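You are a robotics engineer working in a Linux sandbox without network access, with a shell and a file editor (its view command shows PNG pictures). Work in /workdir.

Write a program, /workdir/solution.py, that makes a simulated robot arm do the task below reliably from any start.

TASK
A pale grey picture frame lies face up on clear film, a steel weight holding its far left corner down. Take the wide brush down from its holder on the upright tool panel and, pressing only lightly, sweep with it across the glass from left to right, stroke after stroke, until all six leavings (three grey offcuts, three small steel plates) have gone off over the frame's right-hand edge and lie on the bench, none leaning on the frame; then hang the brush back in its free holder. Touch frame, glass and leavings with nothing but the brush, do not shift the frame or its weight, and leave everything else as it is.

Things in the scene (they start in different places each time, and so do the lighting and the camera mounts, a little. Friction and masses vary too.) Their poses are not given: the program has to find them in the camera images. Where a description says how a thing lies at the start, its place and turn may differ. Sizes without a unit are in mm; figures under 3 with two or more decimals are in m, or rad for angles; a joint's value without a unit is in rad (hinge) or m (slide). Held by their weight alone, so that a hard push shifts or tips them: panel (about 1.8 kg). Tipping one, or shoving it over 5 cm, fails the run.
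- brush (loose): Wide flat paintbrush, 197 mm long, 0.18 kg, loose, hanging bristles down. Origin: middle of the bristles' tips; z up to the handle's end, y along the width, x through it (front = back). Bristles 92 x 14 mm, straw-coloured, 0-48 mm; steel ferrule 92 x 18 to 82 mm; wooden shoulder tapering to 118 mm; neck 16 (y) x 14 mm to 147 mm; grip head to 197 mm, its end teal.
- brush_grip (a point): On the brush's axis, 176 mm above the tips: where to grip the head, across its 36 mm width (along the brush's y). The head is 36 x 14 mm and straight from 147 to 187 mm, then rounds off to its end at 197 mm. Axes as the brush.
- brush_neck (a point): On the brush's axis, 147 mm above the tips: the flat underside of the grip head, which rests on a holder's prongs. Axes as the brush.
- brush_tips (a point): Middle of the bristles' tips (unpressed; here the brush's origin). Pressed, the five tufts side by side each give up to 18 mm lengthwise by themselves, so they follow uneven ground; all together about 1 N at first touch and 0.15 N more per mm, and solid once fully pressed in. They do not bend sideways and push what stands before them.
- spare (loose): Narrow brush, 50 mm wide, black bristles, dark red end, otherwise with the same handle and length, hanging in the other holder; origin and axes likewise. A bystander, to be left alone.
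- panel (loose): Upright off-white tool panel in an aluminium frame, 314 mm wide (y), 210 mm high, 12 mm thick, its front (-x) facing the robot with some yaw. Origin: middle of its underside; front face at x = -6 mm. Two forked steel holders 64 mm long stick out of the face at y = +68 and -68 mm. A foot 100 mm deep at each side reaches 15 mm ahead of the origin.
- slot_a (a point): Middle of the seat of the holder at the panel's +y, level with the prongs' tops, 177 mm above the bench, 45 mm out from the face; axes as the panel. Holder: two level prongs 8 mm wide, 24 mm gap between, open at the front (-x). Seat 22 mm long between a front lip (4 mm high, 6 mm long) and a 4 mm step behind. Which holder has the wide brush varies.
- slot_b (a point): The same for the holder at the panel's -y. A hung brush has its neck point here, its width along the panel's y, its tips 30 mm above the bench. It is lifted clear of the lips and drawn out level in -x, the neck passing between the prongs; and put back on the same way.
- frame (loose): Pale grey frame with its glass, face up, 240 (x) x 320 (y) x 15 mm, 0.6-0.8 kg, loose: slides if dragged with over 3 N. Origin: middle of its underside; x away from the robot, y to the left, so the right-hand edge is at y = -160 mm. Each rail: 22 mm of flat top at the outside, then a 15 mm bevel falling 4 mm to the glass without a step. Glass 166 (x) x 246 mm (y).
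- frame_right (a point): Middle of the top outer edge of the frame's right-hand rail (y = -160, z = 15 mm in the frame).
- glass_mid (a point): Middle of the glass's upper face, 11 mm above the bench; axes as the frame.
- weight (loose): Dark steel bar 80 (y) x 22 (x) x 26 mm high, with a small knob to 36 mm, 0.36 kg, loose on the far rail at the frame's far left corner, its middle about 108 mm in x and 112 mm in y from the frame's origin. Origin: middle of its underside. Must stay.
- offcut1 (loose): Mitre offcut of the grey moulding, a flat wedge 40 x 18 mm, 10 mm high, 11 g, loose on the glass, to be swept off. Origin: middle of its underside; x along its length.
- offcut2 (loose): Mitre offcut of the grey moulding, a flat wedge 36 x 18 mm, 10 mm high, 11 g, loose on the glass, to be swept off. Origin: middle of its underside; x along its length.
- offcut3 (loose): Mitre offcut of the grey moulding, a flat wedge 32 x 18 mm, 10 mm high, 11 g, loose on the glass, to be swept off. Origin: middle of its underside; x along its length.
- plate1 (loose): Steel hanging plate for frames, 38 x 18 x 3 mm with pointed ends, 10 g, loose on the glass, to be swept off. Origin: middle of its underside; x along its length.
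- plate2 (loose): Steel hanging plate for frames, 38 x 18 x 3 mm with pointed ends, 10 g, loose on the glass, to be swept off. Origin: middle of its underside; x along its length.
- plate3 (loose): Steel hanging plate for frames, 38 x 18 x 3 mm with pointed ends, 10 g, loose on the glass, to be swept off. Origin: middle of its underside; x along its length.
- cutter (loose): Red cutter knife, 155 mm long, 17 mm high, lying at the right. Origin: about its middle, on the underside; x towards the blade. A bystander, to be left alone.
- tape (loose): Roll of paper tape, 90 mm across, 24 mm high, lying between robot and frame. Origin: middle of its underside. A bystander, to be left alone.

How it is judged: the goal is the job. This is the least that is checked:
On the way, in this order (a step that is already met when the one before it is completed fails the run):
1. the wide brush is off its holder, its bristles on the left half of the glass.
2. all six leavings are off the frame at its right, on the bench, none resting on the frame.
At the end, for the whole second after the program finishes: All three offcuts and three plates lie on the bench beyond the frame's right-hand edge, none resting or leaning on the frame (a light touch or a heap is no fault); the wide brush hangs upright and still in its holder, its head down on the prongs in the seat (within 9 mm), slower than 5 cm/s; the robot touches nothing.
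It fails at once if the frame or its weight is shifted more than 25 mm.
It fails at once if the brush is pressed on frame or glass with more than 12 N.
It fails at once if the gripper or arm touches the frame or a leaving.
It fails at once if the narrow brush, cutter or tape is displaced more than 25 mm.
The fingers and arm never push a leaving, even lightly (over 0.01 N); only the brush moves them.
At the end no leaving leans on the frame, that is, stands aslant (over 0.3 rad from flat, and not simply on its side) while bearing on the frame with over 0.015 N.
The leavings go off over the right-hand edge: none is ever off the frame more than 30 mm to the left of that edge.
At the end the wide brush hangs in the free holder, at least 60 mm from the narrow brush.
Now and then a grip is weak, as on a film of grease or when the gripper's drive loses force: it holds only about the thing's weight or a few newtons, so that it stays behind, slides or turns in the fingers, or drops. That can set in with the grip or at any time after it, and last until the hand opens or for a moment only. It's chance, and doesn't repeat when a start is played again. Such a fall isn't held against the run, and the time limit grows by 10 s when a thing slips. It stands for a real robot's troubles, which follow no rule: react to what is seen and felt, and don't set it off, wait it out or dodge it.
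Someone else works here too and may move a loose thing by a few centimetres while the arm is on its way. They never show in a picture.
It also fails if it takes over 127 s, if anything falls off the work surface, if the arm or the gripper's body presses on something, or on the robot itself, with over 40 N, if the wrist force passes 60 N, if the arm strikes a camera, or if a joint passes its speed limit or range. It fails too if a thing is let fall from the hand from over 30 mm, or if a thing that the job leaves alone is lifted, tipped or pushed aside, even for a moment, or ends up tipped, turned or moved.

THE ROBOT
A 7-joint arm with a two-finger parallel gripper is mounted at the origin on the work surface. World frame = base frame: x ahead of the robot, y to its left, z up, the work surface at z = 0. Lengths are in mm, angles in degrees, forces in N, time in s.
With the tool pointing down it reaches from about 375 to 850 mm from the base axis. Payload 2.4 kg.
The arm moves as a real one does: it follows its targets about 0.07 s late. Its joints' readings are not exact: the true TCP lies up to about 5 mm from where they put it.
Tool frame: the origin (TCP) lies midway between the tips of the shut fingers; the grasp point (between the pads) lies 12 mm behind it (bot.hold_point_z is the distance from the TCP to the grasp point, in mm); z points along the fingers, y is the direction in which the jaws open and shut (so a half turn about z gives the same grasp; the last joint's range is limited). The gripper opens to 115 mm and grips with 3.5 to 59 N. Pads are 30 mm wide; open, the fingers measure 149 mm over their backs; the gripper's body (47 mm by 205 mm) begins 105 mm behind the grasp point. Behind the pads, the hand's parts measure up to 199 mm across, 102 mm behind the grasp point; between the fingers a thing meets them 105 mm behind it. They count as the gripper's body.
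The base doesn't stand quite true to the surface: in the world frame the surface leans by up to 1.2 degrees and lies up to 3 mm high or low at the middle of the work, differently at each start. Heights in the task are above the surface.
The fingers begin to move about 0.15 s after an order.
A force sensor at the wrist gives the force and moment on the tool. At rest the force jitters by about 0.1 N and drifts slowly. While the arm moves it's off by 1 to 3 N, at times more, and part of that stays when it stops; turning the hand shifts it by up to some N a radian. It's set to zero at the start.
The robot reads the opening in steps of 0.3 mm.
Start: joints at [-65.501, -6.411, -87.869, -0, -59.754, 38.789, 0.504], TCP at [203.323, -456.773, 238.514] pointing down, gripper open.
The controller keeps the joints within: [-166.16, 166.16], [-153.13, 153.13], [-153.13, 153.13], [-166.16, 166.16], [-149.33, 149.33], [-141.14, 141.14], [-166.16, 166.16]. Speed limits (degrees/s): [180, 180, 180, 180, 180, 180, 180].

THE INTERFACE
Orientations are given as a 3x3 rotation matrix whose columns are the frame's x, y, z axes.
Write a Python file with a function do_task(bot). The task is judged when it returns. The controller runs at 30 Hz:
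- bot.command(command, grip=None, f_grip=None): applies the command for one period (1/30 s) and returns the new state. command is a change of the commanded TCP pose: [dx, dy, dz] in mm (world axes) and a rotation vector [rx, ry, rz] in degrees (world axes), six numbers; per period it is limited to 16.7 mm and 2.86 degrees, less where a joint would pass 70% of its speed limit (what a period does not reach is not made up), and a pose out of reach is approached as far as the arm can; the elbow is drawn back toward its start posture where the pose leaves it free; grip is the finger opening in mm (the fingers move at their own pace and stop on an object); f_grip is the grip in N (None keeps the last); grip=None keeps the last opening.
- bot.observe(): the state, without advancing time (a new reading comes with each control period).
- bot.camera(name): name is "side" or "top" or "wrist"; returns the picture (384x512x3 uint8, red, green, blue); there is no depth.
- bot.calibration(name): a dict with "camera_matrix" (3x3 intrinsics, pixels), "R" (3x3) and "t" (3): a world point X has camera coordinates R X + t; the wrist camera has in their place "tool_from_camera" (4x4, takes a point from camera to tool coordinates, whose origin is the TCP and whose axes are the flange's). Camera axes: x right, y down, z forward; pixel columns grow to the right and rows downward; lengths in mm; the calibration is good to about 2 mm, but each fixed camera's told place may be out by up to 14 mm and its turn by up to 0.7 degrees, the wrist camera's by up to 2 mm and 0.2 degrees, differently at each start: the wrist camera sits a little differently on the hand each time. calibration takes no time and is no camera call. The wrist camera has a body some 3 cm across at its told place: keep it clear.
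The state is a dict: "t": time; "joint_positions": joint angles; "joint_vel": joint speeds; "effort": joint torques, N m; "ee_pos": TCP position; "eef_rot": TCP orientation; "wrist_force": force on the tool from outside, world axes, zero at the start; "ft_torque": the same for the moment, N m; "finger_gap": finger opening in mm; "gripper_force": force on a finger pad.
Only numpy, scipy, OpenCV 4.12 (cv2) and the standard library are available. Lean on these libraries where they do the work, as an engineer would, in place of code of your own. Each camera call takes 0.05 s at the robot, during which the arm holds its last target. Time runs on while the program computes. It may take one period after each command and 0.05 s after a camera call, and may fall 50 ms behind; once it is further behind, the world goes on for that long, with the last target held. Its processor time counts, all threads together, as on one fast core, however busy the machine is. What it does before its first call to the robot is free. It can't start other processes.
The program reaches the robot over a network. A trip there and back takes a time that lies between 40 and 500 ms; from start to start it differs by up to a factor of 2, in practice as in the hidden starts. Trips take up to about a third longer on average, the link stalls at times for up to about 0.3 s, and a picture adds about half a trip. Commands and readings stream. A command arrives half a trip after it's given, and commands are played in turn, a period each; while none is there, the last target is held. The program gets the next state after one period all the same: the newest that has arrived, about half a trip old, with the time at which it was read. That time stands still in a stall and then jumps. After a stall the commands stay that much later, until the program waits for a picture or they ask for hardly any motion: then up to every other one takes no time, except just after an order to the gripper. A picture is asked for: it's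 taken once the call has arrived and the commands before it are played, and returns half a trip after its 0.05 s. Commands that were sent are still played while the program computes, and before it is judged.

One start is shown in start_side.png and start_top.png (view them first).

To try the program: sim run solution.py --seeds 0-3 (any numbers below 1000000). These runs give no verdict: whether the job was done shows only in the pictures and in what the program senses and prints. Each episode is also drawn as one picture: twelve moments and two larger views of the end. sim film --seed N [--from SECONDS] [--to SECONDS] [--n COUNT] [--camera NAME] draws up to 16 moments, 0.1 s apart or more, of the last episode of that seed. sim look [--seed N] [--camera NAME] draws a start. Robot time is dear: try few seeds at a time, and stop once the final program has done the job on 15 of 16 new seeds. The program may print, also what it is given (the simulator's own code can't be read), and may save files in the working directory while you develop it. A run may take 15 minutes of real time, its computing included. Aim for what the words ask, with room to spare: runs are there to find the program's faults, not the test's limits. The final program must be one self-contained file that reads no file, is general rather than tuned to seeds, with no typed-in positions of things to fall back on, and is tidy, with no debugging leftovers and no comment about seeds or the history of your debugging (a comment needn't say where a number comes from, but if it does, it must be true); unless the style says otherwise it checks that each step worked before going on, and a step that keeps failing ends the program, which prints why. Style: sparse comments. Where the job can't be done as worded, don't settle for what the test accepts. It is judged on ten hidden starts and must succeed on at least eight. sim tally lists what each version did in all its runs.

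View /workdir/start_side.png

View /workdir/start_top.png

```bash
cd /workdir; ls -la; sim --help; sim run --help; sim look --help; sim film --help; nproc; python3 -V
```

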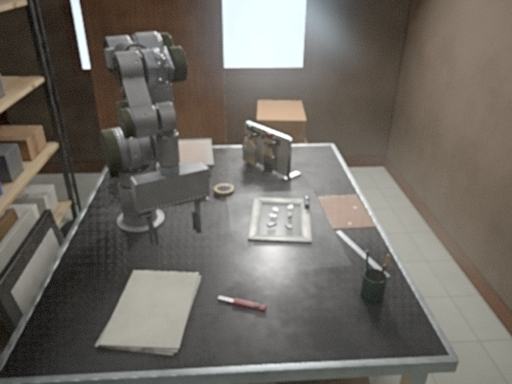

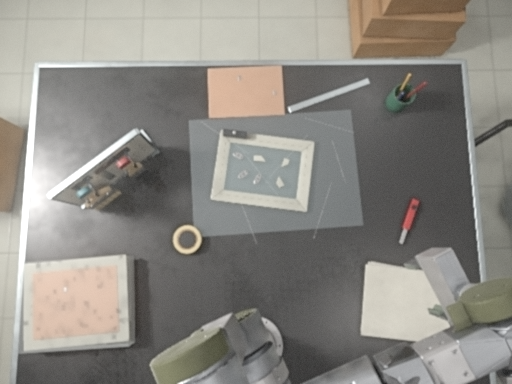

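```text
total 516
drwxr-xr-x  3 agent agent   4096 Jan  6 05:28 .
drwxr-xr-x 23 root  root    4096 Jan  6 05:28 ..
drwxr-xr-x  2 agent agent   4096 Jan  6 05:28 pics
-rw-r--r--  1 agent agent 264657 Jan  1  1970 start_side.png
-rw-r--r--  1 agent agent 247817 Jan  1  1970 start_top.png
usage: sim [-h] {run,look,film,tally} ...

positional arguments:
  {run,look,film,tally}

options:
  -h, --help            show this help message and exit
usage: sim run [-h] [--seeds SEEDS] [--film] program

positional arguments:
  program

options:
  -h, --help     show this help message and exit
  --seeds SEEDS
  --film
usage: sim look [-h] [--seed SEED] [--camera CAMERA]

options:
  -h, --help       show this help message and exit
  --seed SEED
  --camera CAMERA
usage: sim film [-h] [--seed SEED] [--from START] [--to STOP] [--n N]
                [--camera CAMERA]

options:
  -h, --help       show this help message and exit
  --seed SEED
  --from START
  --to STOP
  --n N
  --camera CAMERA
4
Python 3.13.15
```

```bash
cd /workdir; for s in 1 2 3 4; do sim look --seed $s; done; sim look --seed 1 --camera wrist; ls -la pics; python3 -c "import cv2,scipy,matplotlib;print(1)"
```

```text
picture: /workdir/pics/look_1.png
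picture: /workdir/pics/look_2.png
picture: /workdir/pics/look_3.png
picture: /workdir/pics/look_4.png
picture: /workdir/pics/look_5.png
total 1276
drwxr-xr-x 2 agent agent   4096 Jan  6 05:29 .
drwxr-xr-x 3 agent agent   4096 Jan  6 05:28 ..
-rw-r--r-- 1 agent agent 263866 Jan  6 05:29 look_1.png
-rw-r--r-- 1 agent agent 269184 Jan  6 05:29 look_2.png
-rw-r--r-- 1 agent agent 261957 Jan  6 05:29 look_3.png
-rw-r--r-- 1 agent agent 265907 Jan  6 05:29 look_4.png
-rw-r--r-- 1 agent agent 231666 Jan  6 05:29 look_5.png
Traceback (most recent call last):
  File "<string>", line 1, in <module>
    import cv2,scipy,matplotlib;print(1)
    ^^^^^^^^^^^^^^^^^^^^^^^^^^^
ModuleNotFoundError: No module named 'matplotlib'
```

```bash
cd /workdir; for s in 1 2 3 4 5 6; do sim look --seed $s --camera top; done; python3 -c "
import cv2,numpy as np
ims=[cv2.imread(f'pics/look_{i}.png') for i in range(6,12)]
print(ims[0].shape)
cv2.imwrite('m.png',np.vstack([np.hstack(ims[:3]),np.hstack(ims[3:])]))
ims=[cv2.imread(f'pics/look_{i}.png') for i in range(1,6)]
cv2.imwrite('m2.png',np.vstack([np.hstack(ims[:3]),np.hstack(ims[3:]+[ims[0]])]))
"
```

View /workdir/m.png

View /workdir/m2.png

```text
picture: /workdir/pics/look_6.png
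picture: /workdir/pics/look_7.png
picture: /workdir/pics/look_8.png
picture: /workdir/pics/look_9.png
picture: /workdir/pics/look_10.png
picture: /workdir/pics/look_11.png
(384, 512, 3)
```

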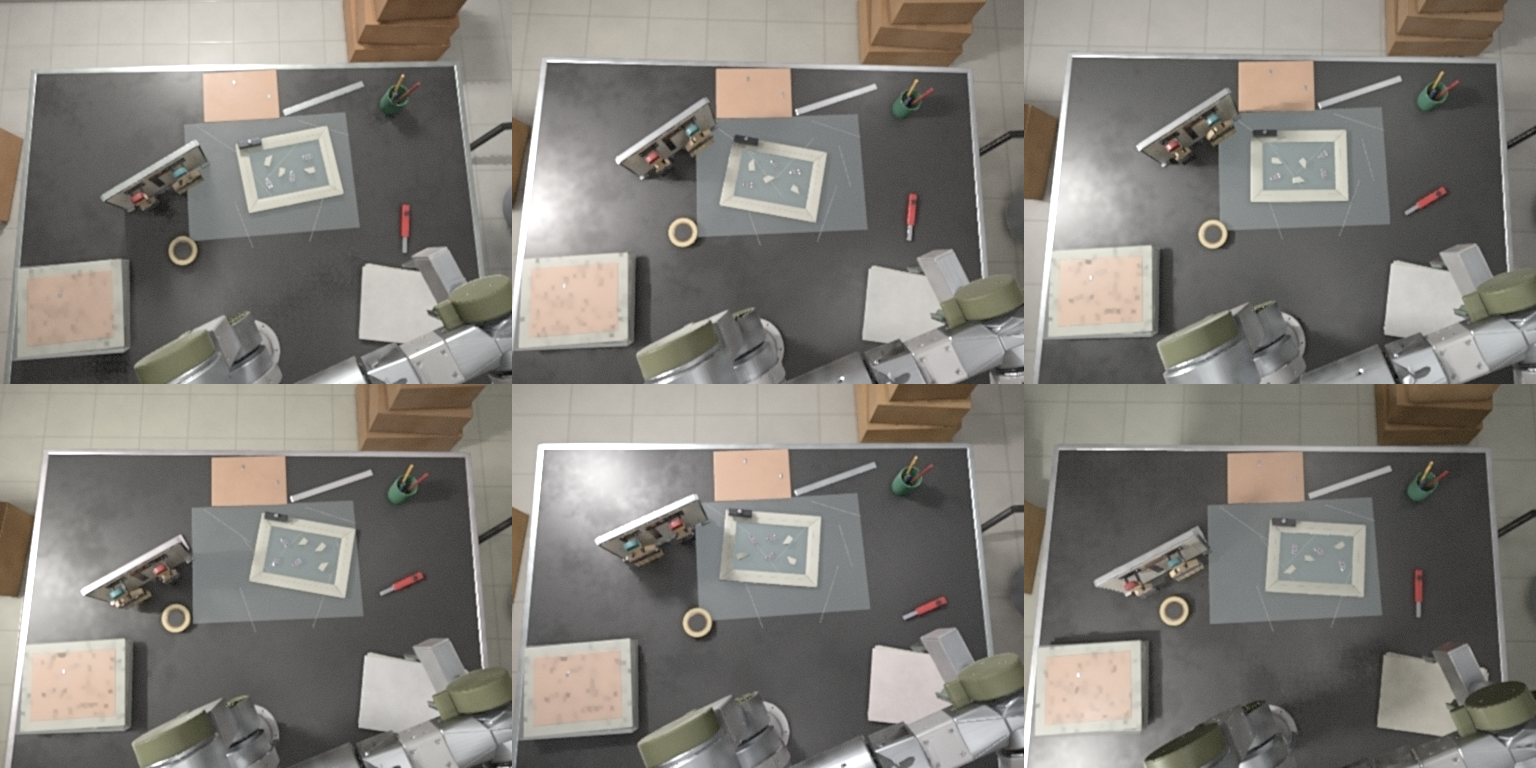

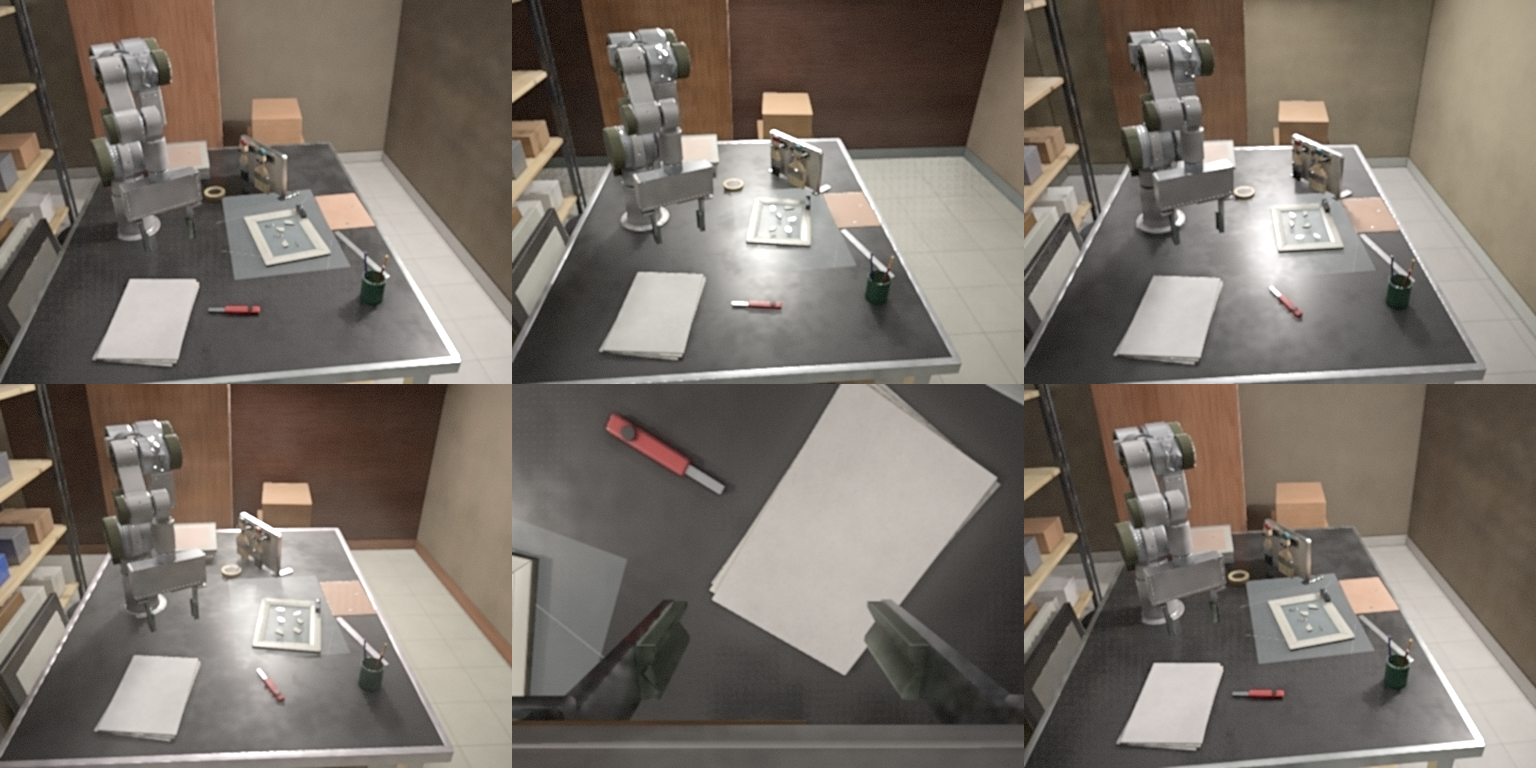

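```bash
cd /workdir; mkdir -p d; cat > e0.py <<'E'
import numpy as np, cv2
np.set_printoptions(precision=3,suppress=True)
def do_task(bot):
    s=bot.observe(); print(s, bot.hold_point_z)
    for n in ('side','top','wrist'):
        print(n,bot.calibration(n))
    for i in range(3):
        bot.camera('top'); print(bot.observe()['t'])
    for i in range(25):
        s=bot.command([0,0,3,0,0,0]); print(round(s['t'],3),s['ee_pos'],s['wrist_force'])
    print([a for a in dir(bot)])
E
sim run e0.py --seeds 1
```

```text
seed 1: ran (4.04 s)
  peaks (forces smoothed over 0.04 s; joint_speed as a share of its limit): {'wrist_N': 1.53, 'joint_speed': 0.07}
  printed:
    {'t': 0.0, 'joint_positions': array([-65.509,  -6.093, -87.877,   0.076, -59.91 ,  38.782,   0.504]), 'joint_vel': array([-0.12 ,  0.029,  0.125, -0.022,  0.081, -0.032,  0.017]), 'effort': array([  0.447, -34.058,  48.51 ,  -1.558,   2.921,   0.085,   0.043]), 'ee_pos': array([ 203.097, -454.932,  235.422]), 'eef_rot': array([[-0.407,  0.914, -0.002],
           [ 0.914,  0.407,  0.008],
           [ 0.008,  0.001, -1.   ]]), 'wrist_force': array([0., 0., 0.]), 'ft_torque': array([ 0.005, -0.011,  0.003]), 'gripper_force': 0.0, 'finger_gap': 115.232} 11.5
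    side {'camera_matrix': array([[440.664,   0.   , 256.222],
           [  0.   , 440.664, 192.072],
           [  0.   ,   0.   ,   1.   ]]), 'R': array([[ 0.995, -0.088, -0.044],
           [-0.081, -0.485, -0.871],
           [ 0.055,  0.87 , -0.49 ]]), 't': array([-483.957,  135.809, 1767.58 ])}
    top {'camera_matrix': array([[390.368,   0.   , 259.361],
           [  0.   , 390.368, 189.203],
           [  0.   ,   0.   ,   1.   ]]), 'R': array([[-0.02 , -1.   , -0.007],
           [-0.988,  0.021, -0.154],
           [ 0.154,  0.004, -0.988]]), 't': array([ -12.348,  491.66 , 1225.37 ])}
    wrist {'camera_matrix': array([[316.485,   0.   , 253.09 ],
           [  0.   , 316.485, 192.492],
           [  0.   ,   0.   ,   1.   ]]), 'tool_from_camera': array([[   0.001,    0.967,    0.256,  -78.31 ],
           [  -1.   ,    0.001,    0.001,    8.492],
           [   0.001,   -0.256,    0.967, -193.249],
           [   0.   ,    0.   ,    0.   ,    1.   ]])}
    0.3917
    0.925
    1.4583
    1.475 [ 203.145 -454.961  235.493] [0.103 0.148 0.056]
    1.508 [ 203.147 -454.951  235.483] [0.021 0.133 0.071]
    1.542 [ 203.145 -454.959  235.488] [0.082 0.149 0.019]
    1.575 [ 203.144 -454.955  235.481] [ 0.082  0.118 -0.073]
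    1.708 [ 203.143 -454.947  235.485] [ 0.044  0.11  -0.075]
    1.725 [ 203.144 -454.961  235.486] [ 0.009  0.07  -0.026]
    1.75 [ 203.144 -454.955  235.489] [0.021 0.095 0.014]
    1.783 [ 203.141 -454.967  235.487] [ 0.041  0.097 -0.078]
    1.817 [ 203.133 -454.962  235.491] [ 0.025  0.078 -0.07 ]
    1.85 [ 203.146 -454.959  235.487] [0.05  0.133 0.048]
    1.908 [ 203.142 -454.954  235.5  ] [ 0.071  0.073 -0.189]
    1.942 [ 203.217 -454.909  235.895] [ 0.255  0.713 -1.535]
    1.975 [ 203.389 -455.156  237.513] [ 0.15   0.473 -1.803]
    1.983 [ 203.429 -455.281  238.158] [ 0.008  0.275 -1.671]
    1.983 [ 203.429 -455.281  238.158] [ 0.008  0.275 -1.671]
    2.008 [ 203.539 -455.712  240.614] [ 0.194 -0.034 -1.576]
    2.042 [ 203.743 -456.372  244.732] [-0.369  0.494 -0.003]
    2.075 [ 204.138 -457.206  248.929] [0.555 0.191 0.598]
    2.108 [ 204.433 -457.85   252.526] [ 0.11  -0.234  0.477]
    2.208 [ 203.988 -456.821  261.495] [ 0.35   1.081 -0.435]
    2.242 [ 204.073 -457.088  264.45 ] [0.656 0.739 0.406]
    2.275 [ 204.234 -457.461  266.933] [ 0.677 -0.299  0.653]
    2.308 [ 204.153 -457.057  269.168] [0.615 0.138 0.15 ]
    2.342 [ 203.874 -456.465  271.568] [ 0.031  0.562 -0.52 ]
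    2.375 [ 203.671 -456.153  274.496] [-0.032  0.596 -0.377]
    ['IKError', '__class__', '__delattr__', '__dict__', '__dir__', '__doc__', '__eq__', '__format__', '__ge__', '__getattribute__', '__getstate__', '__gt__', '__hash__', '__init__', '__init_subclass__', '__le__', '__lt__', '__module__', '__ne__', '__new__', '__reduce__', '__reduce_ex__', '__repr__', '__setattr__', '__sizeof__', '__str__', '__subclasshook__', '__weakref__', 'calibration', 'camera', 'command', 'hold_point_z', 'observe']
seed 1 drawn, picture: /workdir/pics/film_1_1.png
1 run
```

```bash
cd /workdir; cat > lib.py <<'E'
import numpy as np, cv2, pickle, time
from scipy.spatial.transform import Rotation as Rot
np.set_printoptions(precision=2,suppress=True,linewidth=200)
def down(yaw):
    c,s=np.cos(yaw),np.sin(yaw)
    return np.array([[-c,-s,0],[-s,c,0],[0,0,-1.]])
class Arm:
    def __init__(s,bot):
        s.bot=bot; s.s=bot.observe(); s.p=s.s['ee_pos'].copy(); s.R=s.s['eef_rot'].copy(); s.log=[]; s.pics=[]
    def step(s,p,R,**k):
        rv=Rot.from_matrix(R@s.R.T).as_rotvec(degrees=True)
        s.s=s.bot.command(np.r_[p-s.p,rv],**k); s.p=np.array(p,float); s.R=R
        s.log.append((s.p.copy(),s.s))
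    def wait(s,T,**k):
        for i in range(int(T*30)): s.step(s.p,s.R,**k)
    def move(s,p,R=None,v=250,w=50,T=0.4):
        R=s.R if R is None else R
        p=np.array(p,float);p0,R0=s.p.copy(),s.R.copy(); rv=Rot.from_matrix(R@R0.T).as_rotvec()
        T=max(T,1.57*np.linalg.norm(p-p0)/v,1.57*np.degrees(np.linalg.norm(rv))/w); n=int(T*30)+1
        for i in range(1,n+1):
            u=.5-.5*np.cos(np.pi*i/n); s.step(p0+u*(p-p0),Rot.from_rotvec(u*rv).as_matrix()@R0)
    def pic(s,name,tag):
        s.wait(.3); im=s.bot.camera(name); s.s=s.bot.observe()
        s.pics.append((tag,name,im,s.bot.calibration(name),s.s))
        print(tag,round(s.s['t'],2),'err',s.s['ee_pos']-s.p,Rot.from_matrix(s.s['eef_rot']@s.R.T).as_rotvec(degrees=True),'q',s.s['joint_positions'],'F',s.s['wrist_force'])
        return im
def back(c,uv,z):
    d=c['R'].T@np.linalg.solve(c['camera_matrix'],[uv[0],uv[1],1]); o=-c['R'].T@c['t']
    return o+d*(z-o[2])/d[2]
E
python3 - <<'E'
import cv2,numpy as np
ims=[cv2.imread(f'/workdir/pics/look_{i}.png') for i in range(6,12)]
ims=[cv2.resize(i[70:240,60:230],None,fx=3,fy=3,interpolation=cv2.INTER_CUBIC) for i in ims]
cv2.imwrite('/workdir/m.png',np.vstack([np.hstack(ims[:3]),np.hstack(ims[3:])]))
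for k in range(6,12):
    im=cv2.imread(f'/workdir/pics/look_{k}.png');h=cv2.cvtColor(im,cv2.COLOR_BGR2HSV)
    for nm,m in (('teal',(h[...,0]>80)&(h[...,0]<102)&(h[...,1]>70)&(h[...,2]>70)),('red',((h[...,0]>170)|(h[...,0]<5))&(h[...,1]>90)&(h[...,2]>70))):
        n,l,st,c=cv2.connectedComponentsWithStats(m.astype('u1'))
        print(k,nm,[(c[i].round().tolist(),int(st[i,4]),np.median(h[l==i],0).tolist()) for i in range(1,n) if st[i,4]>8])
E
```

View /workdir/m.png

```text
6 teal []
6 red [([414.0, 88.0], 12, [2.0, 95.0, 87.5]), ([136.0, 198.0], 75, [2.0, 107.0, 144.0]), ([405.0, 221.0], 322, [1.0, 122.5, 153.0])]
7 teal []
7 red [([414.0, 94.0], 22, [1.0, 95.5, 123.0]), ([141.0, 156.0], 55, [1.0, 104.0, 159.0]), ([399.0, 209.0], 304, [0.0, 114.0, 157.5])]
8 teal []
8 red [([428.0, 86.0], 36, [2.0, 98.5, 108.0]), ([150.0, 145.0], 41, [2.0, 109.0, 145.0]), ([407.0, 197.0], 300, [1.0, 119.0, 143.5])]
9 teal []
9 red [([421.0, 95.0], 32, [1.0, 98.0, 116.5]), ([161.0, 184.0], 46, [2.5, 104.5, 146.5]), ([408.0, 196.0], 287, [1.0, 118.0, 139.0])]
10 teal [([120.0, 162.0], 10, [91.0, 75.0, 96.0])]
10 red [([164.0, 140.0], 51, [2.0, 107.0, 138.0]), ([418.0, 221.0], 289, [0.0, 118.0, 146.0])]
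11 teal []
11 red [([418.0, 91.0], 45, [2.0, 102.0, 94.0]), ([394.0, 202.0], 274, [1.0, 120.0, 127.0]), ([106.0, 201.0], 52, [2.0, 104.0, 154.5])]
```

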